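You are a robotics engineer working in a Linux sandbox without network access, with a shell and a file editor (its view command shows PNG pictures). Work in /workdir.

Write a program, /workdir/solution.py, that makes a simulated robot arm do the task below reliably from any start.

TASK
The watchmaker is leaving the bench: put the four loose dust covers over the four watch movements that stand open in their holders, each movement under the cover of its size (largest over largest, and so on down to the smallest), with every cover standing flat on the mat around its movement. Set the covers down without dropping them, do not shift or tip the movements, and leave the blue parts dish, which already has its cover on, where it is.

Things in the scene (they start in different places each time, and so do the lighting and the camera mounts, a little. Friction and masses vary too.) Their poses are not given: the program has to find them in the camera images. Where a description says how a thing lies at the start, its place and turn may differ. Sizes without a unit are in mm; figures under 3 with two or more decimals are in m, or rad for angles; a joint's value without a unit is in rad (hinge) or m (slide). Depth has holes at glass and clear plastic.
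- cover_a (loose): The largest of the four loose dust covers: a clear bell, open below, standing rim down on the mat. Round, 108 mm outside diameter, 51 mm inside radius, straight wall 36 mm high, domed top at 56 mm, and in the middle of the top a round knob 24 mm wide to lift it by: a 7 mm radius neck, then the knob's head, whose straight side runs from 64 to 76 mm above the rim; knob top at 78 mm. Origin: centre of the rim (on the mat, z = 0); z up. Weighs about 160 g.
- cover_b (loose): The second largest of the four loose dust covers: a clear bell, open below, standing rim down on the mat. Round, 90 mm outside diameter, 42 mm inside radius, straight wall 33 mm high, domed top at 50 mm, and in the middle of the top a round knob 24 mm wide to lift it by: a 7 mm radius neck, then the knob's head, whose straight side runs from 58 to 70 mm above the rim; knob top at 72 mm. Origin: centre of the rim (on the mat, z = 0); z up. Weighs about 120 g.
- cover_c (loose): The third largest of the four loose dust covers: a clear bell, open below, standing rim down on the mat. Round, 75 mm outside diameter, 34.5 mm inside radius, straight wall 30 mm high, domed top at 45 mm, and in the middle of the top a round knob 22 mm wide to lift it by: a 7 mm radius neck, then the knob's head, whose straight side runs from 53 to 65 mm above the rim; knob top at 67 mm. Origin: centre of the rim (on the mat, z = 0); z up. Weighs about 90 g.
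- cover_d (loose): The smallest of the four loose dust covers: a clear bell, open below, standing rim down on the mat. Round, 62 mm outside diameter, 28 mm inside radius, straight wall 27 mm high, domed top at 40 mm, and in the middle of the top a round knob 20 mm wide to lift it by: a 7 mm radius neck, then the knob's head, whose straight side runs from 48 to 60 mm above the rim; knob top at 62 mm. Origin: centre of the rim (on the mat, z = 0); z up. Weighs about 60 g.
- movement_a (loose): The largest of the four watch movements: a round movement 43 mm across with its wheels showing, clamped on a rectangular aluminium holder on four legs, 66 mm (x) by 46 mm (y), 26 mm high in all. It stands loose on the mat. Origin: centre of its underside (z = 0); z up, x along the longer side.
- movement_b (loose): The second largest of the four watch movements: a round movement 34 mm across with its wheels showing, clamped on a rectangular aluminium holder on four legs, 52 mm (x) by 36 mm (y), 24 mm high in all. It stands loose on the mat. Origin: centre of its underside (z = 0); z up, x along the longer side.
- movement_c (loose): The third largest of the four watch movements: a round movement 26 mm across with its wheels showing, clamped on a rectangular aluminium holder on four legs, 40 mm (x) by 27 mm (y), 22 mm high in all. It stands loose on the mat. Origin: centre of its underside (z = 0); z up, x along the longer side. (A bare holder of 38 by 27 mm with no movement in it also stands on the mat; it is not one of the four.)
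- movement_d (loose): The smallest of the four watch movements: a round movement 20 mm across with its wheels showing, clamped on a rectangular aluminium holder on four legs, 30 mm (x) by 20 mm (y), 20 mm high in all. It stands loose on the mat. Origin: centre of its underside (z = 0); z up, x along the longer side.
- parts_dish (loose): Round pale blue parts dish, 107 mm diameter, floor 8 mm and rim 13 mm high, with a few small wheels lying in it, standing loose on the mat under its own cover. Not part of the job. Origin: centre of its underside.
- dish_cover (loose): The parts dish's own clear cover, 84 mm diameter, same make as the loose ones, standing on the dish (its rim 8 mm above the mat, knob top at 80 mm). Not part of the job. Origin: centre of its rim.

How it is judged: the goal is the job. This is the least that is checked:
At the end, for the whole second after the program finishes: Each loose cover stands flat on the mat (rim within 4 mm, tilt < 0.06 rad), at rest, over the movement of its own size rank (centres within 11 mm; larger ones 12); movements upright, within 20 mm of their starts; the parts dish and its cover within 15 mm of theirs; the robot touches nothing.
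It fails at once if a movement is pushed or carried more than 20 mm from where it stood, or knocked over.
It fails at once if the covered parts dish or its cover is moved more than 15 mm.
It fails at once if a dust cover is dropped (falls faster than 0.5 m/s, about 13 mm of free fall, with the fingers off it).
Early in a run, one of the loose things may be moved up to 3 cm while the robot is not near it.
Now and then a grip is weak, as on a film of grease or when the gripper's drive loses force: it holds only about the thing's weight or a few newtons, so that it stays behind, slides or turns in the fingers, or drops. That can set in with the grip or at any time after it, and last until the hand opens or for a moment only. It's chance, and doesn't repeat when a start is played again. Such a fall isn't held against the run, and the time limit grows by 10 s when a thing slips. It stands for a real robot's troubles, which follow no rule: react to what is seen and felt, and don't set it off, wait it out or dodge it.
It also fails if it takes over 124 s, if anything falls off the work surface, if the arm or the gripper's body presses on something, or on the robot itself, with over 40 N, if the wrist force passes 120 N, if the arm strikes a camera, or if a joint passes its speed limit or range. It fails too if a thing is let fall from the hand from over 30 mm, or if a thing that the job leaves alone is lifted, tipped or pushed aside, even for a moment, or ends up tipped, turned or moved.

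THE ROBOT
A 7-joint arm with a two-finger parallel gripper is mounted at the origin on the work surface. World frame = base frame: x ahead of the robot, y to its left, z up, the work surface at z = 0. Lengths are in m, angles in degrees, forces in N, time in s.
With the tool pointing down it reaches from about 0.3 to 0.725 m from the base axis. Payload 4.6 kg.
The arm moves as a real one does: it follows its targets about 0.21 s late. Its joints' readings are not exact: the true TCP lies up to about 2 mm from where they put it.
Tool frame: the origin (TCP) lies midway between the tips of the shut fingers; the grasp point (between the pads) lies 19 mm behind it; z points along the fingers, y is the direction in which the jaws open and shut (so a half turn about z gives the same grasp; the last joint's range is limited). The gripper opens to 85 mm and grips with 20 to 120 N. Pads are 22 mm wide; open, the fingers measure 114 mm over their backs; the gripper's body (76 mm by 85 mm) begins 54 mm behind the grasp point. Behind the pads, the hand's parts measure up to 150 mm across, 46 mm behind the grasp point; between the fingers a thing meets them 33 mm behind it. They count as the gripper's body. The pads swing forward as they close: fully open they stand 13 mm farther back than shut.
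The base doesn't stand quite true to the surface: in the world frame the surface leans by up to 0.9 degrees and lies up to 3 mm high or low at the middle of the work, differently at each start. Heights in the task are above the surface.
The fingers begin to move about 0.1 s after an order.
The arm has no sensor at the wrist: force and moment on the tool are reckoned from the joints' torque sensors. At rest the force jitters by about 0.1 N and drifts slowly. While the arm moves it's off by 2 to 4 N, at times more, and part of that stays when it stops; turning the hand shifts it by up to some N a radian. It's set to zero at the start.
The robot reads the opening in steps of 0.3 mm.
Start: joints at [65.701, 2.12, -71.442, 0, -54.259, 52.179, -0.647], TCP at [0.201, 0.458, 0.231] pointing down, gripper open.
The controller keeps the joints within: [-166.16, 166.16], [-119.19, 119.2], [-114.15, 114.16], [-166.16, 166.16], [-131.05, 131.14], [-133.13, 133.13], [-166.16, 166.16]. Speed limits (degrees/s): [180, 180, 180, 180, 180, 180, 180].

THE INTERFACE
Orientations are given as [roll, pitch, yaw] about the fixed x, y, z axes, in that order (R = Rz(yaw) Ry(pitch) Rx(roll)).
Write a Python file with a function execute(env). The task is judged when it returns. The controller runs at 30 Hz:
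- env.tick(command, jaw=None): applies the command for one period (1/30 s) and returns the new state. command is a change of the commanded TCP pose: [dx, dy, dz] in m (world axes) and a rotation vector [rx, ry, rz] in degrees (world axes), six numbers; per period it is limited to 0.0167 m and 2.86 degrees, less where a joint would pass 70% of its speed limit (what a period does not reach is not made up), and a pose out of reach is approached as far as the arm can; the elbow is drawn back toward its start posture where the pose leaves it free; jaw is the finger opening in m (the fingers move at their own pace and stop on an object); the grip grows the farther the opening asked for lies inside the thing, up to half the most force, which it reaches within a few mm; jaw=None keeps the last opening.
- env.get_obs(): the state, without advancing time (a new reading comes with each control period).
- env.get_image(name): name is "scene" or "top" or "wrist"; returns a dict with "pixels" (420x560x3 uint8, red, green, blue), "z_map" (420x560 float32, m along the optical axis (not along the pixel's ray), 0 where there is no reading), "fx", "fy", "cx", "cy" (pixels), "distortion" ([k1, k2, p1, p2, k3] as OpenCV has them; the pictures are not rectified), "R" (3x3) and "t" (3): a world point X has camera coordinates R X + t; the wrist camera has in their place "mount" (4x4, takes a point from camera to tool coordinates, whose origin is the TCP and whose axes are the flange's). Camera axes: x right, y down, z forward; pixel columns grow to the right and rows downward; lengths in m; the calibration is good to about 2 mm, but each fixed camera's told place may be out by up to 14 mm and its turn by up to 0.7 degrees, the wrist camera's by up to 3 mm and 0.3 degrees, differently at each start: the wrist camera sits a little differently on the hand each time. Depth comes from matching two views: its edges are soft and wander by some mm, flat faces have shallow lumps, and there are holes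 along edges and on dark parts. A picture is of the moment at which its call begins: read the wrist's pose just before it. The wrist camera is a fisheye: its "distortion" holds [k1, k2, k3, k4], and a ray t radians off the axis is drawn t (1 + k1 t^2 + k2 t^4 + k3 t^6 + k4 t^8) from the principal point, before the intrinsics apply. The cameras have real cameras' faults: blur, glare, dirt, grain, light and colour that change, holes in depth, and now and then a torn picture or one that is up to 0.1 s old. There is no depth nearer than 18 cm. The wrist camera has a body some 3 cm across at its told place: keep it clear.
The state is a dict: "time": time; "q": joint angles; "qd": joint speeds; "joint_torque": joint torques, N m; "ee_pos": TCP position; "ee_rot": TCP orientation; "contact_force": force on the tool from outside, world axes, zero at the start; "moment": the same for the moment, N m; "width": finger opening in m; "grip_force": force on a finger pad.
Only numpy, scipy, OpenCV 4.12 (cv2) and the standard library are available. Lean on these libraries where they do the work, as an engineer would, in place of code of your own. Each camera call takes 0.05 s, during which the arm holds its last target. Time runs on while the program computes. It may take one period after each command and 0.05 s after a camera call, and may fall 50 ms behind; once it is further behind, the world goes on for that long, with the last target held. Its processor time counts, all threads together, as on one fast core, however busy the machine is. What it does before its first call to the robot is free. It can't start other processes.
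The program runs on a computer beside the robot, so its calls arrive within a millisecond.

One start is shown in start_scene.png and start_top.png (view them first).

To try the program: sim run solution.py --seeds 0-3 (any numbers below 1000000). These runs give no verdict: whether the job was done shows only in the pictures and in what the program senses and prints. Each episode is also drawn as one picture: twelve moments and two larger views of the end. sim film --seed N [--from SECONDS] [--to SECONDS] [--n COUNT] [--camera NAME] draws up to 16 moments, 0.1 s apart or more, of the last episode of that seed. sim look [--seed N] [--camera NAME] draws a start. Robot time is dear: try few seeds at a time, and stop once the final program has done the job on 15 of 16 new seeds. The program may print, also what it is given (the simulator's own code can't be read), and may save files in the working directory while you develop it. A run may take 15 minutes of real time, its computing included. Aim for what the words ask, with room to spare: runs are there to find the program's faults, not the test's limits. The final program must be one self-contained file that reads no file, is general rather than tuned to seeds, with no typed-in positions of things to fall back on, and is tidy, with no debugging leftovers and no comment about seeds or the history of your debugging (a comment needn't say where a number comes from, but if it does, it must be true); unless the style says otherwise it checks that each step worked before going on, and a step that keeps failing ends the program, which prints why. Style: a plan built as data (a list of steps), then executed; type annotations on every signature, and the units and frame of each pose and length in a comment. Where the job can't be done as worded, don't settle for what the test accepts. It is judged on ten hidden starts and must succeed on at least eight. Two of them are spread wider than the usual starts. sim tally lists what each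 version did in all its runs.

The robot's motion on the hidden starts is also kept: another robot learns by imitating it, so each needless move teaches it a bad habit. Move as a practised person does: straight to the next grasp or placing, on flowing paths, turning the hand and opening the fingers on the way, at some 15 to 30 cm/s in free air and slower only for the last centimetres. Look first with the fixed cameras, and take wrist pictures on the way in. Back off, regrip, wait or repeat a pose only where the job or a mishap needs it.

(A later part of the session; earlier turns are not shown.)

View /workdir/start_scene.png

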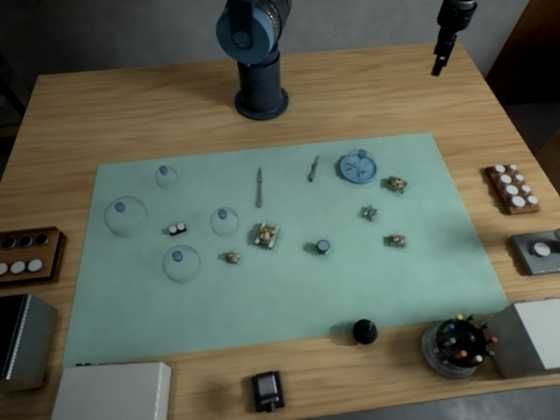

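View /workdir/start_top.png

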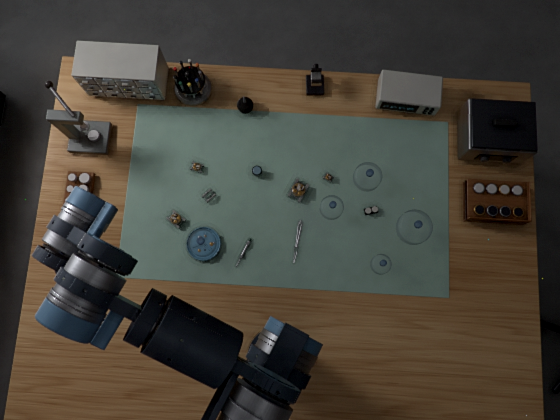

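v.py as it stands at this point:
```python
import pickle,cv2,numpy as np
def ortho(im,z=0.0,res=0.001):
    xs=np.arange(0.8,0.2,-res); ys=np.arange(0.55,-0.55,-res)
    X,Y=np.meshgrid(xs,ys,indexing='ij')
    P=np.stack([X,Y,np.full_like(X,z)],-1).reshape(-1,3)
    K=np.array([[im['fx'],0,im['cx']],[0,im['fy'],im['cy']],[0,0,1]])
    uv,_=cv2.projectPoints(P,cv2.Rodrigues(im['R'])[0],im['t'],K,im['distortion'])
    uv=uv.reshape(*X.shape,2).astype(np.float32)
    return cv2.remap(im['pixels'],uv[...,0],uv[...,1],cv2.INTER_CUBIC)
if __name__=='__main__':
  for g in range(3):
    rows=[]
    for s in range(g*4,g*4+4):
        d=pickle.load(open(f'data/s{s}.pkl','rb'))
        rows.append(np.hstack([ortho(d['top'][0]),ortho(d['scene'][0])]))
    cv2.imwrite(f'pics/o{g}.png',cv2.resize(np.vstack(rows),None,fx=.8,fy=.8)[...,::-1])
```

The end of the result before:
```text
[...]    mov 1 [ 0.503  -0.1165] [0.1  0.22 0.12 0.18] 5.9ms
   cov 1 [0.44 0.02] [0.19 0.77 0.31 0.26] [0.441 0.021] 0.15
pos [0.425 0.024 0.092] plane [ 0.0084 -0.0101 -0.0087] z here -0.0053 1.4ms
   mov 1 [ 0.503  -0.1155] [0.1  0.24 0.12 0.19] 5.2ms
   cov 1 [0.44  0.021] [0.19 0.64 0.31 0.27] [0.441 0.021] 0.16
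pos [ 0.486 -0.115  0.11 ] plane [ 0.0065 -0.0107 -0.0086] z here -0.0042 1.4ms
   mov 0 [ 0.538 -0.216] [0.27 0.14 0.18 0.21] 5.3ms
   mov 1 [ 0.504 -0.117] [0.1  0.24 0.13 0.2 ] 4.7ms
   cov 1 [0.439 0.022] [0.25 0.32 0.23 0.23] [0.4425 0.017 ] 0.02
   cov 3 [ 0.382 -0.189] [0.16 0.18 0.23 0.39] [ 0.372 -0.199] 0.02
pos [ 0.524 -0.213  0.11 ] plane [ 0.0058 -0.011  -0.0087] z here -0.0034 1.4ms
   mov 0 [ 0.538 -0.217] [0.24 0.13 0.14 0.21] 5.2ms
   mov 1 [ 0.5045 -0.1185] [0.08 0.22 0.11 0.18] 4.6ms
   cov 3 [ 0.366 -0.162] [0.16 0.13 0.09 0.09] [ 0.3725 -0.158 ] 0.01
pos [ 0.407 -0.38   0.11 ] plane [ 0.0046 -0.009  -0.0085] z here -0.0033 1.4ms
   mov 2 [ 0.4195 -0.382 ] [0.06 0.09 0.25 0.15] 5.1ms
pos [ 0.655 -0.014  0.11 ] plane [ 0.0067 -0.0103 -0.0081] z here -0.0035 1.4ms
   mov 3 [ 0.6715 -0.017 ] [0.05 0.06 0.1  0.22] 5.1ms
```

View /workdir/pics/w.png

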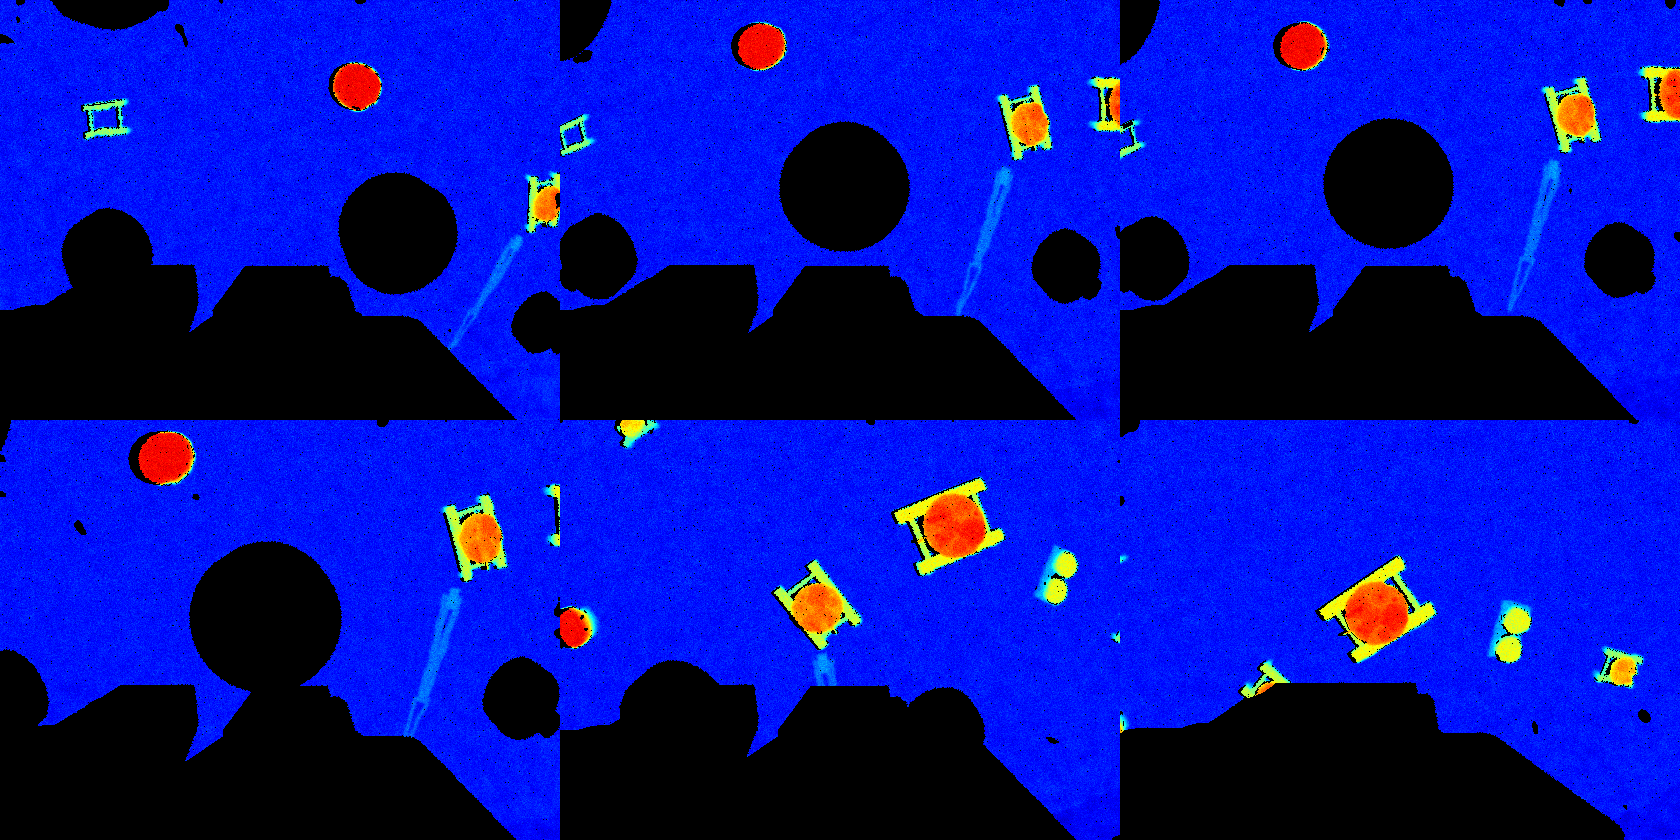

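```bash
cd /workdir; cat > solution.py <<'E'
"""Put the four dust covers over the four watch movements, size by size.

The fixed cameras map the bench, a plan is built from the map, and the wrist camera refines
each cover and each movement on the way in.

Units: m, s, N; angles in degrees unless marked otherwise. "xy" is a position in the world
frame. A "height" is measured up from the work surface, whose plane [a, b, c] is given by
world z = a x + b y + c. The "surface frame" is (world x, world y, height).
"""
from __future__ import annotations

from dataclasses import dataclass, field
from itertools import combinations, permutations
from typing import Any, Callable, Optional

import cv2
import numpy as np
from scipy import ndimage, optimize
from scipy.spatial.transform import Rotation

Array = np.ndarray
cv2.setNumThreads(1)


# ---------------------------------------------------------------- the things

@dataclass(frozen=True)
class Size:
    """A cover and its movement. Lengths in m, levels above the thing's own underside."""
    name: str
    radius: float   # cover, outside
    wall: float     # top of the cover's straight wall
    dome: float     # top of the cover's dome
    knob: float     # radius of the knob's head
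    disc: float     # radius of the movement's brass disc
    height: float   # top of the movement

    @property
    def top(self) -> float:
        """Top of the knob, m above the rim."""
        return self.dome + 0.022

    @property
    def grasp(self) -> float:
        """Level of the fingertips on the knob, m above the rim."""
        return self.dome + 0.004


SIZES = (Size("a", 0.0540, 0.036, 0.056, 0.012, 0.0215, 0.026),
         Size("b", 0.0450, 0.033, 0.050, 0.012, 0.0170, 0.024),
         Size("c", 0.0375, 0.030, 0.045, 0.011, 0.0130, 0.022),
         Size("d", 0.0310, 0.027, 0.040, 0.010, 0.0100, 0.020))
DISH_RADIUS, DISH_TOP = 0.054, 0.080    # m; the top is a height
PLAY = 0.010            # m between a centred cover's wall and its holder's corners

CLEARANCE = 0.020       # m kept above things that are passed over
HAND_RADIUS = 0.045     # m about the TCP that the half-open fingers take up
HAND_HOVER = 0.105      # m, height of the empty hand's TCP while it travels
RIM_HOVER = 0.048       # m, least height of a carried cover's rim
INNER_REACH = 0.33      # m from the base axis that paths keep to
CRUISE, CLIMB, LOWER, CREEP = 0.27, 0.20, 0.11, 0.015   # m/s
ACCELERATION = 0.8      # m/s^2
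PERIOD = 1 / 30         # s
LOOK_PERIOD = 0.18      # s between wrist pictures
SEARCH = 0.055          # m about its expected place in which a thing is sought
TOUCH = 5.0             # N upward on the tool that mean contact
TRIES = 4               # attempts at one cover

YELLOW = np.float32([0.5, 0.5, -1.0])   # weights of log red, green, blue: brass > mat > knobs


class Mishap(Exception):
    """A step did not work; the message says why."""


def rings(profile: list[tuple[float, float]]) -> Array:
    """Points (n x 3, m, the thing's frame) of a round body given as (radius, level) pairs."""
    turn = np.linspace(0, 2 * np.pi, 32, endpoint=False)    # rad
    return np.vstack([np.c_[r * np.cos(turn), r * np.sin(turn), np.full(len(turn), z)]
                      for r, z in profile])


def bell_shape(size: Size) -> Array:
    """A cover without its knob."""
    dome = [(size.radius * np.cos(a), size.wall + (size.dome - size.wall) * np.sin(a))
            for a in np.linspace(0, 1.3, 5)]
    return rings([(size.radius, 0.0)] + dome)


def knob_shape(size: Size) -> Array:
    """A cover's knob."""
    return rings([(0.007, size.dome), (size.knob, size.dome + 0.008), (size.knob, size.dome + 0.020)])


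def disc_shape(size: Size) -> Array:
    """A movement's brass disc."""
    return rings([(size.disc, size.height - 0.003)])


def length(vector: Array) -> float:
    """Euclidean length, in the vector's unit."""
    return float(np.linalg.norm(vector))


def off_segment(points: Array, start: Array, end: Array) -> Array:
    """Distance (m) of each xy in points from the straight line between two xy."""
    line = end - start
    share = np.clip((points - start) @ line / max(line @ line, 1e-12), 0, 1)
    return np.linalg.norm(points - start - share[..., None] * line, axis=-1)


# ---------------------------------------------------------------- pictures

@dataclass(frozen=True)
class Grid:
    """A level raster; rows run along world x and columns along world y."""
    origin: Array           # xy of cell (0, 0), m
    step: float             # m per cell
    shape: tuple[int, int]

    @staticmethod
    def around(xy: Array, cells: int, step: float) -> Grid:
        """The square raster that reaches so many cells to each side of xy."""
        return Grid(xy - cells * step, step, (2 * cells + 1, 2 * cells + 1))

    def peak(self, score: Array) -> Array:
        """xy of the highest score."""
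        return self.origin + self.step * np.array(np.unravel_index(score.argmax(), score.shape))

    def distance(self, xy: Array) -> Array:
        """Distance (m) of each cell from xy."""
        rows, columns = np.ogrid[:self.shape[0], :self.shape[1]]
        row, column = (xy - self.origin) / self.step
        return self.step * np.sqrt((rows - row) ** 2 + (columns - column) ** 2)


class View:
    """A colour and depth picture with its camera's pose in the surface frame."""

    def __init__(self, frame: dict[str, Any], tool: Optional[Array] = None) -> None:
        """tool: 4x4 pose of the TCP in the world frame (m), for wrist pictures only."""
        self.rgb, self.depth = frame["pixels"], frame["z_map"]
        self.holes = np.float32(self.depth == 0)
        self.matrix = np.array([[frame["fx"], 0, frame["cx"]], [0, frame["fy"], frame["cy"]], [0, 0, 1.0]])
        self.distortion = np.asarray(frame["distortion"], float)
        self.tool = tool
        if tool is None:
            self.lens = cv2
            self.world_pose = np.linalg.inv(np.vstack([np.c_[frame["R"], frame["t"]], [0, 0, 0, 1]]))
        else:
            self.lens = cv2.fisheye
            self.world_pose = tool @ frame["mount"]
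        self.set_plane(np.zeros(3))

    def set_plane(self, plane: Array) -> None:
        """Measure heights from this plane."""
        shear = np.eye(4)
        shear[2] -= [plane[0], plane[1], 0, plane[2]]
        self.plane, self.pose = plane, shear @ self.world_pose

    def find_surface(self) -> bool:
        """Fit the surface's plane to the depth picture; False if too little of it shows."""
        points = self.cloud(6).reshape(-1, 3)
        points = points[(np.abs(points[:, 2]) < 0.04) & (np.hypot(points[:, 0], points[:, 1]) < 0.8)]
        if len(points) < 150:
            return False
        basis = np.c_[points[:, :2], np.ones(len(points))]
        keep = np.ones(len(points), bool)
        for _ in range(5):
            plane = np.linalg.lstsq(basis[keep], points[keep, 2], rcond=None)[0]
            miss = np.abs(basis @ plane - points[:, 2])
            keep = miss <= 3 * np.median(miss)
        self.set_plane(self.plane + plane)
        return True

    def cloud(self, stride: int) -> Array:
        """Surface-frame point (m) of every stride-th pixel; holes come to lie at the camera."""
        v, u = np.float32(np.mgrid[0:self.depth.shape[0]:stride, 0:self.depth.shape[1]:stride])
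        rays = self.lens.undistortPoints(np.dstack([u, v]).reshape(-1, 1, 2), self.matrix, self.distortion)
        points = np.dstack([rays.reshape(*u.shape, 2), np.ones_like(u)]) * self.depth[::stride, ::stride, None]
        return points @ self.pose[:3, :3].T + self.pose[:3, 3]

    def flatten(self, image: Array, grid: Grid, height: float) -> Array:
        """An image of this view redrawn on a grid that lies at the given height (m)."""
        cell_to_surface = np.array([[0, grid.step, grid.origin[0]], [grid.step, 0, grid.origin[1]],
                                    [0, 0, height], [0, 0, 1]])
        ray_to_cell = np.linalg.inv(np.linalg.inv(self.pose)[:3] @ cell_to_surface)
        maps = self.lens.initUndistortRectifyMap(self.matrix, self.distortion, ray_to_cell, np.eye(3),
                                                 grid.shape[::-1], cv2.CV_32FC1)
        return cv2.remap(image, *maps, cv2.INTER_LINEAR, borderMode=cv2.BORDER_REPLICATE)

    def hole_map(self, grid: Grid, height: float) -> Array:
        """1 where depth is missing, as it is at the covers."""
        return self.flatten(self.holes, grid, height)

    def yellow_map(self, grid: Grid, height: float) -> Array:
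        """How yellow each cell is, whatever its brightness."""
        return np.log(self.flatten(self.rgb, grid, height) + np.float32(10)) @ YELLOW

    def blue_map(self, grid: Grid, height: float) -> Array:
        """How blue each cell is, whatever its brightness."""
        return -self.yellow_map(grid, height)

    def project(self, points: Array, height: float) -> Array:
        """xy at which the camera's rays through surface-frame points cross a height (m)."""
        eye = self.pose[:3, 3]
        return eye[:2] + (points[..., :2] - eye[:2]) * (eye[2] - height) / (eye[2] - points[..., 2:])

    def shows(self, xy: Array, height: float) -> bool:
        """Whether a point lies well inside a wrist picture and ahead of the fingers."""
        x, y, z, _ = np.linalg.solve(self.pose, [*xy, height, 1.0])     # camera frame, m
        tcp = self.tool[:3, 3]
        crossing = self.project(np.array([*xy, height]), tcp[2] - self.plane @ [*tcp[:2], 1])
        return abs(x) < 0.7 * z and y > -0.5 * z and (crossing - tcp[:2]) @ self.tool[:2, 0] > 0.012

    def contrast(self, feature: Callable[[Grid, float], Array], shape: Array, places: Grid, band: float) -> Array:
        """For a shape standing at each cell of a square grid: by how much the feature is higher
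        in a band (m wide) just inside its outline than in one just outside."""
        cells, step, height = places.shape[0] // 2, places.step, shape[:, 2].mean()
        centre = places.origin + cells * step
        outline = self.project(shape + [*centre, 0], height) - centre
        half = int((np.abs(outline).max() + band) / step) + 2
        fine = np.zeros((3 * (2 * half + 1),) * 2, np.uint8)
        corners = np.round(16 * (3 * (outline[:, ::-1] / step + half) + 1)).astype(np.int32)
        cv2.fillConvexPoly(fine, cv2.convexHull(corners), 1, shift=4)
        inner, outer = (np.float32(side * (cv2.distanceTransform(side, cv2.DIST_L2, 3) <= 3 * band / step))
                        for side in (fine, 1 - fine))
        kernel = 9 * cv2.resize(inner / inner.sum() - outer / outer.sum(), (2 * half + 1,) * 2,
                                interpolation=cv2.INTER_AREA)
        return cv2.matchTemplate(feature(Grid.around(centre, cells + half, step), height), kernel, cv2.TM_CCORR)

    def fit(self, feature: Callable[[Grid, float], Array], shape: Array, xy: Array,
            reach: float = 0.006, step: float = 0.0005, band: float = 0.003) -> tuple[Array, float]:
        """The best xy for a shape within reach (m) of the given xy, and its contrast there."""
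        places = Grid.around(xy, round(reach / step), step)
        score = self.contrast(feature, shape, places, band)
        return places.peak(score), float(score.max())


def best_apart(places: Grid, score: Array, others: list[Array]) -> Array:
    """xy of the highest score that is not at one of the other things' xy."""
    for xy in others:
        score = np.where(places.distance(xy) < 0.028, -1.0, score)
    return places.peak(score)


def spot_cover(view: View, size: Size, guess: Array, others: list[Array]) -> Optional[Array]:
    """xy of a cover near the guess in a wrist picture: a blue knob amid a hole in the depth."""
    places = Grid.around(guess, round(SEARCH / 0.002), 0.002)
    score = (view.contrast(view.hole_map, bell_shape(size), places, 0.008)
             + 4 * np.minimum(view.contrast(view.blue_map, knob_shape(size), places, 0.006), 0.15))
    xy, blueness = view.fit(view.blue_map, knob_shape(size), best_apart(places, score, others))
    clear = view.hole_map(Grid.around(xy, 10, size.radius / 16), size.wall).mean()
    return xy if blueness > 0.05 and clear > 0.85 else None


def spot_movement(view: View, size: Size, guess: Array, others: list[Array]) -> Optional[Array]:
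    """xy of a movement near the guess in a wrist picture: a brass disc of its size."""
    places = Grid.around(guess, round(SEARCH / 0.0015), 0.0015)
    score = view.contrast(view.yellow_map, disc_shape(size), places, 0.006)
    xy, brassiness = view.fit(view.yellow_map, disc_shape(size), best_apart(places, score, others))
    return xy if brassiness > 0.06 else None


# ---------------------------------------------------------------- the map of the bench

BENCH = Grid(np.array([0.14, -0.68]), 0.002, (350, 680))    # the arm's reach ahead of its base


@dataclass
class Thing:
    """A cover or a movement."""
    size: Size
    mapped: Array                   # xy at which the fixed cameras saw it
    xy: Array                       # best estimate
    measured: bool = False          # whether the wrist camera has confirmed xy
    placed: bool = False            # a cover that stands over its movement
    sighting: Optional[Array] = None    # last wrist sighting: xy and the surface's world z there


@dataclass
class Bench:
    """What is known of the scene."""
    covers: dict[Size, Thing]
    movements: dict[Size, Thing]
    dish: Array                     # xy as mapped
    clutter: Array                  # surface-frame points (m) of all other things, as mapped
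    plane: Array = field(default_factory=lambda: np.zeros(3))
    errors: dict[int, tuple[Array, Array]] = field(default_factory=dict)    # thing: (mapped xy, its error)

    def map_error(self, xy: Array) -> Array:
        """What to add (m, world x and y) to mapped positions near xy."""
        if not self.errors:
            return np.zeros(2)
        places, errors = np.transpose(list(self.errors.values()), (1, 0, 2))
        usual = np.median(errors, axis=0)
        weight = (np.linalg.norm(errors - usual, axis=1) < 0.010) / (np.linalg.norm(places - xy, axis=1) + 0.05) ** 2
        return weight @ errors / weight.sum() if weight.any() else usual

    def note(self, thing: Thing, xy: Array, plane: Array) -> bool:
        """Take in a wrist sighting. As a picture may be late or torn, it counts (True) only
        when it agrees with the one before."""
        before, thing.sighting = thing.sighting, np.array([*xy, plane @ [*xy, 1]])
        if before is None or length(before - thing.sighting) > 0.003:
            return False
        thing.xy, thing.measured, self.plane = xy, True, plane
        self.errors.setdefault(id(thing), (thing.mapped, xy - thing.mapped))
        for other in [*self.covers.values(), *self.movements.values()]:
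            if not other.measured:
                other.xy = other.mapped + self.map_error(other.mapped)
        return True

    def ground(self, xy: Array) -> float:
        """World z (m) of the surface at xy."""
        return float(self.plane @ [*xy, 1])

    def tallest(self, start: Array, end: Array, radius: float, but: Size) -> float:
        """Height (m) of the tallest thing, but for one cover, that a disc of this radius (m)
        passes over between two xy."""
        error = self.map_error(start)
        round_things = [(self.dish + error, DISH_RADIUS, DISH_TOP)]
        round_things += [(thing.xy, size.radius, size.top) for size, thing in self.covers.items() if size != but]
        round_things += [(thing.xy, size.radius - PLAY, size.height) for size, thing in self.movements.items()]
        tops = [top for xy, extent, top in round_things if off_segment(xy, start, end) < radius + extent]
        near = off_segment(self.clutter[:, :2] + error, start, end) < radius
        return float(max([0.0, *tops, self.clutter[near, 2].max(initial=0.0)]))

    def seat(self, size: Size) -> Array:
        """xy for a cover: centred on its movement, unless a neighbour leaves less room outside
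        than there is inside. Then the room is shared, also with covers still to come."""
        home = self.movements[size].xy
        pending = [size] + [s for s in SIZES if s != size and not self.covers[s].placed
                            and length(self.movements[s].xy - home) < size.radius + s.radius + 2 * PLAY]
        homes = np.array([self.movements[s].xy for s in pending])
        error = self.map_error(home)
        clutter = self.clutter[:, :2] + error
        clutter = clutter[np.linalg.norm(clutter - home, axis=1) < 0.2]

        def crowding(offsets: Array) -> float:
            """Sum of squares (mm^2) of the offsets (mm) and of the room lacking outside."""
            seats = homes + offsets.reshape(-1, 2) / 1000
            gaps = [length(seats[i] - seats[j]) - pending[i].radius - pending[j].radius
                    for i, j in combinations(range(len(pending)), 2)]
            for s, xy in zip(pending, seats):
                gaps.append(np.linalg.norm(clutter - xy, axis=1).min(initial=1.0) - s.radius)
                gaps.append(length(self.dish + error - xy) - DISH_RADIUS - s.radius)
                gaps += [length(cover.xy - xy) - other.radius - s.radius for other, cover in self.covers.items()
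                         if other != s and (cover.placed or s == size)]
            return float(offsets @ offsets + np.sum((1000 * np.maximum(PLAY - np.array(gaps), 0)) ** 2))

        offset = optimize.minimize(crowding, np.zeros(homes.size), tol=0.05, options={"maxiter": 8}).x[:2] / 1000
        return home + offset * min(1.0, 0.9 * PLAY / max(length(offset), 1e-9))


def fixed_views(env: Any) -> list[View]:
    """The scene and the top camera's views, each the median of three pictures, brought into
    line with the surface and with each other."""
    views, patterns = [], []
    for name in ("scene", "top"):
        frames = [env.get_image(name) for _ in range(3)]
        median = {key: np.clip(c, np.minimum(a, b), np.maximum(a, b))
                  for key in ("pixels", "z_map") for a, b, c in [[frame[key] for frame in frames]]}
        view = View({**frames[0], **median})
        if not view.find_surface():
            raise Mishap(f"the {name} camera does not show the work surface")
        rgb = view.flatten(view.rgb, BENCH, 0.015)
        detail = np.log((rgb + np.float32(10)) / (cv2.medianBlur(rgb, 61) + np.float32(10)))
        patterns.append(cv2.GaussianBlur(np.minimum(np.abs(detail).mean(axis=2), 0.4), (0, 0), 1.5)[50:-50, 70:-70])
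        views.append(view)
    shifts = Grid.around(np.zeros(2), 30, BENCH.step)
    shift = shifts.peak(cv2.matchTemplate(patterns[1], patterns[0][30:-30, 30:-30], cv2.TM_CCOEFF_NORMED))
    views[0].pose[:2, 3] += shift / 2
    views[1].pose[:2, 3] -= shift / 2
    return views


def disc_mean(image: Array, radius: float) -> Array:
    """Mean of a bench map over a disc of this radius (m) about each cell."""
    kernel = np.float32(Grid.around(np.zeros(2), int(radius / BENCH.step), BENCH.step).distance(np.zeros(2)) <= radius)
    return cv2.filter2D(np.float32(image), -1, kernel / kernel.sum())


def relief_and_colour(views: list[View]) -> tuple[Array, Array]:
    """Bench maps of the height (m) and of how much yellower than the mat each cell is."""
    heights = weights = yellows = sights = 0.0
    for view, trust in zip(views, (1.0, 0.05)):     # the top camera's depth is much the noisier
        height = np.float32(view.cloud(1)[..., 2]) * (1 - view.holes)
        unhidden = view.flatten(np.float32(cv2.dilate(height, np.ones((9, 9))) < 0.12), BENCH, 0.015)
        heights += trust * unhidden * view.flatten(height, BENCH, 0.015)
        weights += trust * unhidden * (1 - view.hole_map(BENCH, 0.015))
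        yellow = view.yellow_map(BENCH, 0.020)
        yellows += unhidden * (yellow - np.median(yellow[60:-50:4, 100:-100:4]))
        sights += unhidden
    return cv2.blur(heights, (3, 3)) / (cv2.blur(weights, (3, 3)) + 2e-3), yellows / (sights + 1e-3)


def map_movements(height: Array, yellow: Array, free: Array) -> list[Array]:
    """xy of the four raised brass things among the free cells of the bench, largest first."""
    score = free * disc_mean(np.clip((height - 0.004) / 0.008, 0, 1) * np.clip(yellow, -1, 1), 0.008)
    found = []
    for _ in SIZES:
        if score.max() < 0.04:
            raise Mishap(f"only {len(found)} movements found")
        xy = BENCH.peak(score)
        for _ in range(3):
            mass = np.clip(height - 0.004, 0, 0.03) * (BENCH.distance(xy) < 0.026)
            xy = BENCH.origin + BENCH.step * np.array(ndimage.center_of_mass(mass))
        found.append((float(mass.sum()), xy))
        score[BENCH.distance(xy) < 0.042] = 0
    return [xy for _, xy in sorted(found, key=lambda entry: -entry[0])]


def map_covers(views: list[View], free: Array, sizes: list[Size]) -> list[Array]:
    """xy of the covers of these sizes: holes in the depth of the right outline, with a knob."""
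    candidates: list[Array] = []
    for view in views:
        width = free * BENCH.step * cv2.distanceTransform(np.uint8(view.hole_map(BENCH, 0.025) > 0.5), cv2.DIST_L2, 5)
        for _ in range(10):
            if width.max() < 0.02:
                break
            xy = BENCH.peak(width)
            width[BENCH.distance(xy) < 0.055] = 0
            if all(length(xy - known) > 0.025 for known in candidates):
                candidates.append(xy)
    if len(candidates) < len(sizes):
        raise Mishap(f"only {len(candidates)} covers found")
    scores, places = np.zeros((len(sizes), len(candidates))), np.zeros((len(sizes), len(candidates), 2))
    for i, j in np.ndindex(scores.shape):
        bells = [view.fit(view.hole_map, bell_shape(sizes[i]), candidates[j], 0.016, 0.002, 0.006) for view in views]
        places[i, j] = max(bells, key=lambda bell: bell[1])[0]
        knobs = [view.fit(view.blue_map, knob_shape(sizes[i]), places[i, j], 0.010, 0.002, 0.008) for view in views]
        scores[i, j] = sum(bell[1] + 2 * knob[1] for bell, knob in zip(bells, knobs))
    return list(places[optimize.linear_sum_assignment(scores, maximize=True)])


def survey(env: Any) -> Bench:
    """Map the bench with the fixed cameras."""
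    views = fixed_views(env)
    height, yellow = relief_and_colour(views)

    reach = BENCH.distance(np.zeros(2))
    outside = (reach < 0.22) | (reach > 0.81)
    outside[:20] = outside[:, :35] = outside[:, -35:] = True
    blobs, _ = ndimage.label((height > 0.008) | outside)
    free = ~ndimage.binary_dilation(np.isin(blobs, np.unique(blobs[outside])), iterations=6)
    dish = BENCH.peak(free * disc_mean(-yellow, 0.050))
    free &= BENCH.distance(dish) > DISH_RADIUS + 0.006
    movements, covers = map_movements(height, yellow, free), map_covers(views, free, list(SIZES))

    cloud = views[0].cloud(1)
    level = cv2.medianBlur(np.float32(cloud[..., 2]) * (1 - views[0].holes), 3)
    solid = (level > 0.007) & (level < 0.18) & (level > 0.5 * cv2.dilate(level, np.ones((5, 5))))
    clutter = cloud[solid & (views[0].depth > 0)]
    clutter = clutter[np.abs(np.hypot(clutter[:, 0], clutter[:, 1]) - 0.52) < 0.30]
    for size, movement, cover in zip(SIZES, movements, covers):
        for xy, extent in ((movement, size.radius - 0.005), (cover, size.radius + 0.005)):
            clutter = clutter[np.linalg.norm(clutter[:, :2] - xy, axis=1) > extent]
    return Bench({s: Thing(s, xy, xy) for s, xy in zip(SIZES, covers)},
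                 {s: Thing(s, xy, xy) for s, xy in zip(SIZES, movements)}, dish, clutter)


# ---------------------------------------------------------------- the arm

class Arm:
    """Steers the TCP smoothly toward a goal that may change at any time. The tool points
    down and turns with the base, so that the wrist camera is on the outer side."""

    def __init__(self, env: Any) -> None:
        self.env = env
        self.state = env.get_obs()
        self.target = np.array(self.state["ee_pos"], float)     # commanded TCP, world frame, m
        self.yaw = float(self.state["ee_rot"][2])               # commanded, about world z
        self.velocity = np.zeros(3)                             # commanded, world frame, m/s
        self.jaw: Optional[float] = None                        # commanded opening, m
        self.looked = -1.0                                      # time of the last wrist picture
        self.held_up = False                                    # by a picture, since the last command

    @property
    def position(self) -> Array:
        """The TCP in the world frame, m."""
        return np.asarray(self.state["ee_pos"], float)

    @property
    def time(self) -> float:
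        """Seconds since the start."""
        return float(self.state["time"])

    def steer(self, xy: Array, z: float, speed: float = CRUISE, vertical: float = CLIMB) -> None:
        """One control period toward world (xy, z), within level and vertical speeds (m/s)."""
        span = PERIOD * (1.7 if self.held_up else 1.0)
        way = np.array([*xy, z]) - self.target
        for axes, limit in ((slice(0, 2), speed), (slice(2, 3), vertical)):
            distance = max(length(way[axes]), 1e-9)
            wanted = way[axes] / distance * min(limit, np.sqrt(1.4 * ACCELERATION * distance), distance / (2 * span))
            change = wanted - self.velocity[axes]
            self.velocity[axes] += change * min(1.0, ACCELERATION * span / max(length(change), 1e-9))
        move = self.velocity * min(span, 0.016 / max(length(self.velocity), 1e-9))
        self.target += move
        turn = float(np.clip(np.degrees(np.arctan2(self.target[1], self.target[0])) - self.yaw, -2.7, 2.7))
        self.yaw += turn
        self.state = self.env.tick([*move, 0.0, 0.0, turn], self.jaw)
        self.held_up = False

    def hold(self) -> None:
        """One control period at the present target."""
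        self.steer(self.target[:2], self.target[2])

    def halt_descent(self) -> None:
        """Take back the part of the commanded descent that the arm has not yet made."""
        rise = float(np.clip(self.position[2] - self.target[2], 0, 0.016))
        self.target[2] += rise
        self.velocity[:] = 0
        self.state = self.env.tick([0.0, 0.0, rise, 0.0, 0.0, 0.0], self.jaw)

    def look_is_due(self) -> bool:
        """Whether it is time for another wrist picture."""
        return self.time - self.looked >= LOOK_PERIOD

    def look(self) -> Optional[View]:
        """A wrist picture; None if it doesn't show the surface."""
        self.state = self.env.get_obs()
        tool = np.eye(4)
        tool[:3, :3] = Rotation.from_euler("xyz", self.state["ee_rot"], degrees=True).as_matrix()
        tool[:3, 3] = self.position
        view = View(self.env.get_image("wrist"), tool)
        self.looked, self.held_up = self.time, True
        return view if view.find_surface() else None


def round_the_base(start: Array, end: Array) -> Array:
    """xy to head for between two xy: the end, unless the straight way passes too near the base."""
    inner = min(INNER_REACH, length(end) - 0.002)
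    if off_segment(np.zeros(2), start, end) > min(inner, length(start) - 0.002):
        return end
    side = np.sign(start[0] * end[1] - start[1] * end[0])
    heading = np.arctan2(-start[1], -start[0]) - side * np.arcsin(min(1.0, inner / length(start)))     # rad
    return start + length(end - start) * np.array([np.cos(heading), np.sin(heading)])


# ---------------------------------------------------------------- the steps

class Job:
    """The steps of the plan. Each checks its own result and raises Mishap if it failed."""

    def __init__(self, arm: Arm, bench: Bench) -> None:
        self.arm, self.bench = arm, bench
        self.hang = 0.0                 # m from the TCP down to the held cover's rim
        self.offset = np.zeros(2)       # m from the TCP to the held cover's axis, along tool x and y
        self.seat = np.zeros(2)         # xy at which the held cover is to stand

    def sight(self, view: View, things: dict[Size, Thing], size: Size) -> bool:
        """Look for one of the covers or movements in a wrist picture; True if it is confirmed."""
        thing = things[size]
        if not view.shows(thing.xy, size.height):
            return False
        spot = spot_cover if things is self.bench.covers else spot_movement
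        xy = spot(view, size, thing.xy, [other.xy for other in things.values() if other is not thing])
        print("SIGHT", round(self.arm.time, 2), spot.__name__, size.name, None if xy is None else xy.round(4), round(view.plane @ [*thing.xy, 1], 4), self.arm.position.round(3))
        return xy is not None and self.bench.note(thing, xy, view.plane)

    def travel(self, size: Size, goal: Array, hang: float, radius: float, hover: float) -> None:
        """One control period on the way to an xy with a load that hangs so far (m) below the TCP
        and has this radius (m); it keeps above the hover height (m) and clear of all things."""
        arm, bench = self.arm, self.bench
        here = arm.position[:2]
        heading = round_the_base(arm.target[:2], goal)
        ahead = here + (heading - here) * min(1.0, 0.07 / max(length(heading - here), 1e-9))
        margin = min(0.015, length(goal - here))
        height = max(hover, bench.tallest(here, goal, radius + margin, size) + CLEARANCE)
        needed = max(hover - 0.035, bench.tallest(here, ahead, radius + 0.010, size) - 0.005)
        clear = arm.position[2] - hang - bench.ground(here) >= min(needed, height - 0.010)
        z = bench.ground(arm.target[:2]) + hang + height
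        time_left = length(goal - arm.target[:2]) / CRUISE
        vertical = CLIMB if z > arm.target[2] else float(np.clip((arm.target[2] - z) / (time_left + 0.1), 0.03, CLIMB))
        arm.steer(heading, z, CRUISE if clear else 0.0, vertical)

    def reach(self, size: Size) -> None:
        """Bring the open hand down around the cover's knob."""
        arm, bench, cover = self.arm, self.bench, self.bench.covers[size]
        cover.sighting, confirmed = None, False
        deadline = arm.time + length(cover.xy - arm.position[:2]) / CRUISE + 4.0
        while not (confirmed and length(cover.xy - arm.position[:2]) < 0.025):
            if arm.time > deadline:
                raise Mishap("the cover is not where it was expected")
            if arm.position[2] - bench.ground(arm.position[:2]) > DISH_TOP:
                arm.jaw = 2 * size.knob + 0.022
            self.travel(size, cover.xy, 0.0, HAND_RADIUS, HAND_HOVER)
            if length(cover.xy - arm.position[:2]) < 0.16 and arm.look_is_due() and (view := arm.look()):
                confirmed = self.sight(view, bench.covers, size)
        force, deadline = arm.state["contact_force"][2], arm.time + 3.0
        while True:
            z = bench.ground(cover.xy) + size.grasp
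            miss = length(cover.xy - arm.position[:2])
            if miss < 0.002 and arm.position[2] - z < 0.003:
                break
            if arm.state["contact_force"][2] - force > 2 * TOUCH:
                arm.halt_descent()
                raise Mishap("the fingers met something on the way down")
            if arm.time > deadline:
                raise Mishap("the arm does not get to the knob")
            arm.steer(cover.xy, z if miss < 0.008 else z + 0.03, vertical=LOWER)
            if arm.position[2] - z > 0.025 and arm.look_is_due() and (view := arm.look()):
                self.sight(view, bench.covers, size)

    def grip(self, size: Size) -> None:
        """Close the fingers on the knob and measure where it sits between them."""
        arm, cover = self.arm, self.bench.covers[size]
        arm.jaw = 2 * size.knob - 0.008
        z, deadline = self.bench.ground(cover.xy) + size.grasp, arm.time + 1.0
        while arm.time < deadline and not (arm.state["grip_force"] > 15 and arm.state["width"] < 2 * size.knob + 0.003):
            arm.steer(cover.xy, z)
        self.check_hold(size)
        self.hang, self.offset = arm.position[2] - self.bench.ground(cover.xy), np.zeros(2)
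        cover.placed = False
        print("GRIP", round(arm.time, 2), arm.state["width"], arm.state["grip_force"], self.hang)
        if view := arm.look():
            self.watch_load(view, size)

    def check_hold(self, size: Size) -> None:
        """Follow the held cover on the map, and raise Mishap if it isn't in the fingers."""
        if abs(self.arm.state["width"] - 2 * size.knob) > 0.004:
            raise Mishap("the knob is not between the fingers")
        self.bench.covers[size].xy = self.arm.position[:2]

    def watch_load(self, view: View, size: Size) -> None:
        """Measure the held cover's place in the hand from a wrist picture."""
        tcp, axes = view.tool[:3, 3], view.tool[:2, :2]
        surface = view.plane
        view.set_plane(np.array([0.0, 0.0, tcp[2] - self.hang]))
        knob, blueness = view.fit(view.blue_map, knob_shape(size), tcp[:2], 0.012)
        bell, outline = view.fit(view.hole_map, bell_shape(size), tcp[:2], 0.016, 0.001, 0.004)
        view.set_plane(surface)
        print("LOAD", round(self.arm.time, 2), ((knob - tcp[:2]) @ axes * 1000).round(1), round(blueness, 2), ((bell - tcp[:2]) @ axes * 1000).round(1), round(outline, 2))
        if blueness > 0.04:
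            self.offset = (knob - tcp[:2]) @ axes

    def over_seat(self) -> Array:
        """xy of the TCP that puts the held cover on its seat."""
        outward = self.seat / length(self.seat)     # tool x there; tool y is to its right
        return self.seat - self.offset[0] * outward - self.offset[1] * np.array([outward[1], -outward[0]])

    def carry(self, size: Size) -> None:
        """Lift the cover and take it to just above its movement."""
        arm, bench, movement = self.arm, self.bench, self.bench.movements[size]
        movement.sighting, confirmed = None, False
        self.seat = bench.seat(size)
        deadline = arm.time + length(self.seat - arm.position[:2]) / CRUISE + 5.0
        while not (confirmed and length(self.over_seat() - arm.position[:2]) < 0.012):
            if arm.time > deadline:
                raise Mishap("the movement is not where it was expected")
            self.travel(size, self.over_seat(), self.hang, size.radius, RIM_HOVER)
            self.check_hold(size)
            if length(self.seat - arm.position[:2]) < 0.16 and arm.look_is_due() and (view := arm.look()):
                confirmed = self.review(view, size)

    def review(self, view: View, size: Size) -> bool:
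        """Bring the held cover's seat up to date; True if its movement is confirmed."""
        bench = self.bench
        self.watch_load(view, size)
        confirmed = self.sight(view, bench.movements, size)
        for other, movement in bench.movements.items():
            if other != size and not bench.covers[other].placed and length(movement.xy - self.seat) < 0.12:
                self.sight(view, bench.movements, other)
        self.seat = bench.seat(size)
        return confirmed

    def set_down(self, size: Size) -> None:
        """Lower the cover around its movement until the mat is felt."""
        arm, bench = self.arm, self.bench
        forces, deadline = [], arm.time + 6.0
        while True:
            goal, floor = self.over_seat(), bench.ground(self.seat) + self.hang
            rim = arm.position[2] - floor
            forces.append(arm.state["contact_force"][2])
            if forces[-1] - np.median(forces[-15:]) > TOUCH:
                break
            if rim < -0.008 or arm.time > deadline:
                raise Mishap("the cover does not come to stand")
            if length(goal - arm.position[:2]) > 0.002 + 0.3 * max(rim - size.height - 0.010, 0.0):
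                arm.steer(goal, arm.target[2])
            elif arm.target[2] - floor > 0.003:
                arm.steer(goal, floor, vertical=LOWER)
            else:
                arm.steer(goal, floor - 0.012, vertical=CREEP)
            self.check_hold(size)
            if rim > 0.033 and arm.look_is_due() and (view := arm.look()):
                self.review(view, size)
        arm.halt_descent()
        print("TOUCH", round(arm.time, 2), round(rim, 4), ((self.seat - bench.movements[size].xy) * 1000).round(1), ((goal - arm.position[:2]) * 1000).round(1))
        if rim > 0.004:
            raise Mishap(f"the cover met something {1000 * rim:.0f} mm above the mat")

    def release(self, size: Size) -> None:
        """Let go, rise off the knob, and see that the cover stands around its movement."""
        arm, bench, cover = self.arm, self.bench, self.bench.covers[size]
        arm.jaw = 2 * size.knob + 0.014
        deadline = arm.time + 1.5
        while arm.state["width"] < 2 * size.knob + 0.004:
            if arm.time > deadline:
                raise Mishap("the fingers do not open")
            arm.hold()
        ground, misses = bench.ground(self.seat), []
        while len(misses) < 4:
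            arm.steer(arm.target[:2], ground + HAND_HOVER)
            if arm.position[2] - ground > size.dome + 0.012 and arm.look_is_due():
                view = arm.look()
                xy = view and spot_cover(view, size, self.seat, [])
                cover.xy = self.seat if xy is None else xy
                misses.append(np.inf if xy is None else length(xy - bench.movements[size].xy))
                print("CHECK", round(arm.time, 2), misses, None if xy is None else ((xy - self.seat) * 1000).round(1))
                if misses[-1] < PLAY + 0.001:
                    cover.placed = True
                    print(f"cover {size.name} stands {1000 * misses[-1]:.1f} mm off its movement's centre")
                    return
        raise Mishap("the cover is not seen around its movement")

    def withdraw(self, size: Size) -> None:
        """Come to rest clear above the cover."""
        arm = self.arm
        z, deadline = self.bench.ground(arm.target[:2]) + HAND_HOVER + CLEARANCE, arm.time + 1.5
        while arm.position[2] < z - 0.003 and arm.time < deadline:
            arm.steer(arm.target[:2], z)


# ---------------------------------------------------------------- the plan

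@dataclass(frozen=True)
class Step:
    """One entry of the plan: a method of Job and the size it is done for."""
    action: Callable[[Job, Size], None]
    size: Size


def order_cost(order: tuple[Size, ...], bench: Bench, start: Array) -> float:
    """Way (m) from the start xy through the covers in this order, plus penalties in the same unit."""
    standing = {size: cover.xy for size, cover in bench.covers.items()}
    cost = 0.0
    for size in order:
        source, home = standing.pop(size), bench.movements[size].xy
        cost += length(source - start)
        for other, xy in standing.items():
            if off_segment(xy, source, home) < size.radius + other.radius:
                cost += 0.15    # has to be lifted over another cover
            in_the_way = order.index(other) > order.index(size) or other.radius > size.radius
            if in_the_way and length(xy - home) < size.radius + other.radius + 0.020:
                cost += 1.0     # seated close beside a loose cover, or a taller one that crowds the fingers
        standing[size] = start = home
    return cost


def make_plan(bench: Bench, start: Array) -> list[Step]:
    """The steps of the whole job, for a TCP that starts at this xy."""
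    order = min(permutations(SIZES), key=lambda order: order_cost(order, bench, start))
    actions = (Job.reach, Job.grip, Job.carry, Job.set_down, Job.release)
    return [Step(action, size) for size in order for action in actions] + [Step(Job.withdraw, order[-1])]


def execute(env: Any) -> None:
    """Map the bench, build the plan and carry it out."""
    arm = Arm(env)
    bench = survey(env)
    if view := arm.look():
        bench.plane = view.plane
    job, plan = Job(arm, bench), make_plan(bench, arm.position[:2])
    index, failures = 0, dict.fromkeys(SIZES, 0)
    while index < len(plan):
        step = plan[index]
        try:
            step.action(job, step.size)
            index += 1
        except Mishap as mishap:
            failures[step.size] += 1
            print(f"{arm.time:.1f} s, cover {step.size.name}, {step.action.__name__}: {mishap}")
            if failures[step.size] == TRIES:
                print(f"stopping: cover {step.size.name} failed {TRIES} times")
                return
            index = plan.index(Step(Job.reach, step.size))
    print(f"all four covers are on after {arm.time:.1f} s")
E
cat > rec.py <<'E'
import pickle, numpy as np, importlib.util, sys, traceback
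spec=importlib.util.spec_from_file_location('sol','/workdir/solution.py');sol=importlib.util.module_from_spec(spec);sys.modules['sol']=sol;spec.loader.exec_module(sol)
class P:
    def __init__(s,e): s.e=e;s.log=[];s.ims=[]
    def tick(s,c,jaw=None):
        o=s.e.tick(c,jaw);s.log.append((list(c),jaw,o));return o
    def get_obs(s): return s.e.get_obs()
    def get_image(s,n):
        o=s.e.get_obs();i=s.e.get_image(n);s.ims.append((n,o,i));return i
def execute(env):
    p=P(env)
    try: sol.execute(p)
    except Exception: traceback.print_exc(file=sys.stdout)
    p.get_image('top');p.get_image('scene')
    t=p.ims[0][2]['t'];fn='/workdir/data/r_%d.pkl'%int(abs(t[0]*1e7)%1e5)
    pickle.dump((p.log,p.ims),open(fn,'wb'));print('REC',fn)
E
cat > run.sh <<'E'
#!/bin/bash
# usage: run.sh seeds
sim run rec.py --seeds $1 > /tmp/run.txt 2>&1
awk '/^seed [0-9]+:/{s=$2; sub(":","",s)} /REC /{system("mv " $2 " /workdir/data/r" s ".pkl")}' /tmp/run.txt
cat /tmp/run.txt >> /workdir/all_runs.txt
E
chmod +x run.sh
cat > t3.py <<'E'
import pickle,time,sys,glob
from solution import *
class E:
    def __init__(s,d): s.d={k:list(v) for k,v in d.items() if k!='obs'}
    def get_image(s,n): return s.d[n].pop(0)
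if __name__=='__main__':
  for s in range(40):
    d=pickle.load(open(f'data/s{s}.pkl','rb'));t=time.process_time();b=survey(E(d));t1=time.process_time();pl=make_plan(b,np.array([.2,.46]));t2=time.process_time()
    off=[(1000*length(b.seat(z)-b.movements[z].xy)) for z in SIZES];t3=time.process_time()
    b.tallest(np.array([.4,.3]),np.array([.4,-.3]),.05,SIZES[0]);t4=time.process_time()
    pair=min(length(b.movements[i].xy-b.movements[j].xy)-i.radius-j.radius for i,j in combinations(SIZES,2))
    gap=[1000*(np.linalg.norm(b.clutter[:,:2]-b.movements[z].xy,axis=1).min()-z.radius) for z in SIZES]
    print(s,'%.2f %.3f %.3f %.4f'%(t1-t,t2-t1,t3-t2,t4-t3),len(b.clutter),''.join(p.size.name for p in pl[:20:5]),np.round(off,1),'pair %.0f'%(pair*1000),np.round(gap))
E
OMP_NUM_THREADS=1 OPENBLAS_NUM_THREADS=1 python3 t3.py
```

```text
0 0.25 0.004 0.002 0.0003 3962 adcb [0. 0. 0. 0.] pair 52 [180.  40.  47.  34.]
1 0.26 0.004 0.003 0.0003 5012 adbc [8. 0. 0. 0.] pair 122 [ 8. 69. 63. 58.]
2 0.22 0.004 0.002 0.0003 3833 cabd [0. 0. 0. 0.] pair 118 [ 27. 146.  29. 113.]
3 0.22 0.004 0.002 0.0003 3924 cdba [0. 0. 0. 0.] pair 85 [107.  62.  75. 146.]
4 0.24 0.004 0.002 0.0004 5821 bacd [0. 0. 0. 0.] pair 103 [ 70.  59.  48. 116.]
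5 0.29 0.004 0.002 0.0003 3526 badc [0. 0. 0. 0.] pair 44 [24. 42. 32. 79.]
6 0.25 0.004 0.002 0.0004 4506 dcab [0. 0. 0. 0.] pair 136 [ 88.  32.  17. 117.]
7 0.25 0.004 0.003 0.0004 4457 bacd [0.8 0.  0.  0. ] pair 109 [ 8. 93. 54. 79.]
8 0.25 0.004 0.002 0.0004 6622 bcda [0. 0. 0. 0.] pair 71 [ 21. 120.  87. 158.]
9 0.34 0.004 0.002 0.0003 4171 bdca [0. 0. 0. 0.] pair 106 [162. 120.  84.  82.]
10 0.23 0.004 0.002 0.0003 3842 bcda [0. 0. 0. 0.] pair 56 [ 24.  37.  90. 119.]
11 0.32 0.004 0.005 0.0004 4933 cdba [0.1 0.1 0.  0. ] pair 10 [ 31. 126.  56. 106.]
12 0.24 0.004 0.008 0.0003 3723 bacd [1.7 6.8 0.  0. ] pair -3 [  2. 106.  34.  15.]
13 0.24 0.004 0.002 0.0004 6521 bcda [0. 0. 0. 0.] pair 214 [126.  31.  86. 115.]
14 0.25 0.004 0.003 0.0003 4142 acdb [0.3 0.  0.  0. ] pair 33 [  9.  28. 103.  30.]
15 0.25 0.004 0.002 0.0003 4075 adbc [0. 0. 0. 0.] pair 106 [ 15.  23. 132.  92.]
16 0.23 0.004 0.004 0.0003 4442 badc [5.9 5.9 0.  0. ] pair -8 [57. 79. 70. 96.]
17 0.22 0.004 0.003 0.0004 5759 cabd [0.2 0.  0.  0. ] pair 147 [10. 36. 18. 98.]
18 0.32 0.004 0.002 0.0004 4860 abcd [0. 0. 0. 0.] pair 114 [132.  62.  31.  66.]
19 0.26 0.004 0.002 0.0004 5911 adcb [0. 0. 0. 0.] pair 102 [ 38.  37. 131. 153.]
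20 0.25 0.004 0.002 0.0004 4622 bdca [0. 0. 0. 0.] pair 162 [ 30.  59.  29. 107.]
21 0.24 0.004 0.002 0.0003 4050 bcad [0. 0. 0. 0.] pair 79 [ 15.  53. 156.  33.]
22 0.25 0.004 0.009 0.0004 5099 bdca [8.5 0.  0.  3.5] pair -4 [-4. 47. 19. 27.]
23 0.22 0.004 0.002 0.0004 6496 cbad [0. 0. 0. 0.] pair 21 [100.  54.  53. 121.]
24 0.22 0.004 0.005 0.0004 4682 bcda [3.5 0.  0.  3.5] pair -1 [ 41. 133.  91.  63.]
25 0.24 0.004 0.003 0.0004 4699 bdac [0.  1.4 0.  0. ] pair 27 [65.  7. 22. 24.]
26 0.25 0.004 0.002 0.0004 5209 dcba [0. 0. 0. 0.] pair 67 [116.  13.  59. 178.]
27 0.24 0.004 0.002 0.0004 5871 dacb [0. 0. 0. 0.] pair 107 [11. 66. 16. 80.]
28 0.25 0.004 0.003 0.0004 5657 cbda [0.  0.  0.  1.2] pair 21 [135.  11.  56.   8.]
29 0.24 0.004 0.002 0.0004 5623 dcba [0. 0. 0. 0.] pair 73 [ 15.  16.  72. 107.]
30 0.22 0.004 0.002 0.0003 5884 abcd [2. 0. 0. 0.] pair 79 [ 6. 33. 81. 86.]
31 0.22 0.005 0.005 0.0004 5088 acdb [0.  8.6 0.  8.6] pair -16 [ 56.  95. 130.  49.]
32 0.24 0.004 0.002 0.0004 5088 dacb [0. 0. 0. 0.] pair 56 [ 79. 139.  22.  99.]
33 0.24 0.004 0.002 0.0003 4528 bdca [0. 0. 0. 0.] pair 70 [ 35.  49. 160.  34.]
34 0.25 0.004 0.002 0.0003 3082 bacd [0. 0. 0. 0.] pair 72 [104.  99.  38.  58.]
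35 0.24 0.004 0.004 0.0004 4873 bcda [1.6 1.6 0.  0. ] pair 5 [ 60. 136.  24. 117.]
36 0.25 0.004 0.002 0.0004 7162 adcb [0. 0. 0. 0.] pair 197 [ 56.  56. 111.  99.]
37 0.26 0.004 0.002 0.0004 5965 cadb [0. 0. 0. 0.] pair 48 [ 42. 149. 101.  84.]
38 0.26 0.004 0.005 0.0004 5261 acbd [0.  6.8 6.8 0. ] pair -10 [ 50.  90. 114.  66.]
39 0.24 0.004 0.002 0.0004 6844 dabc [0. 0. 0. 0.] pair 34 [73. 52. 45. 23.]
```

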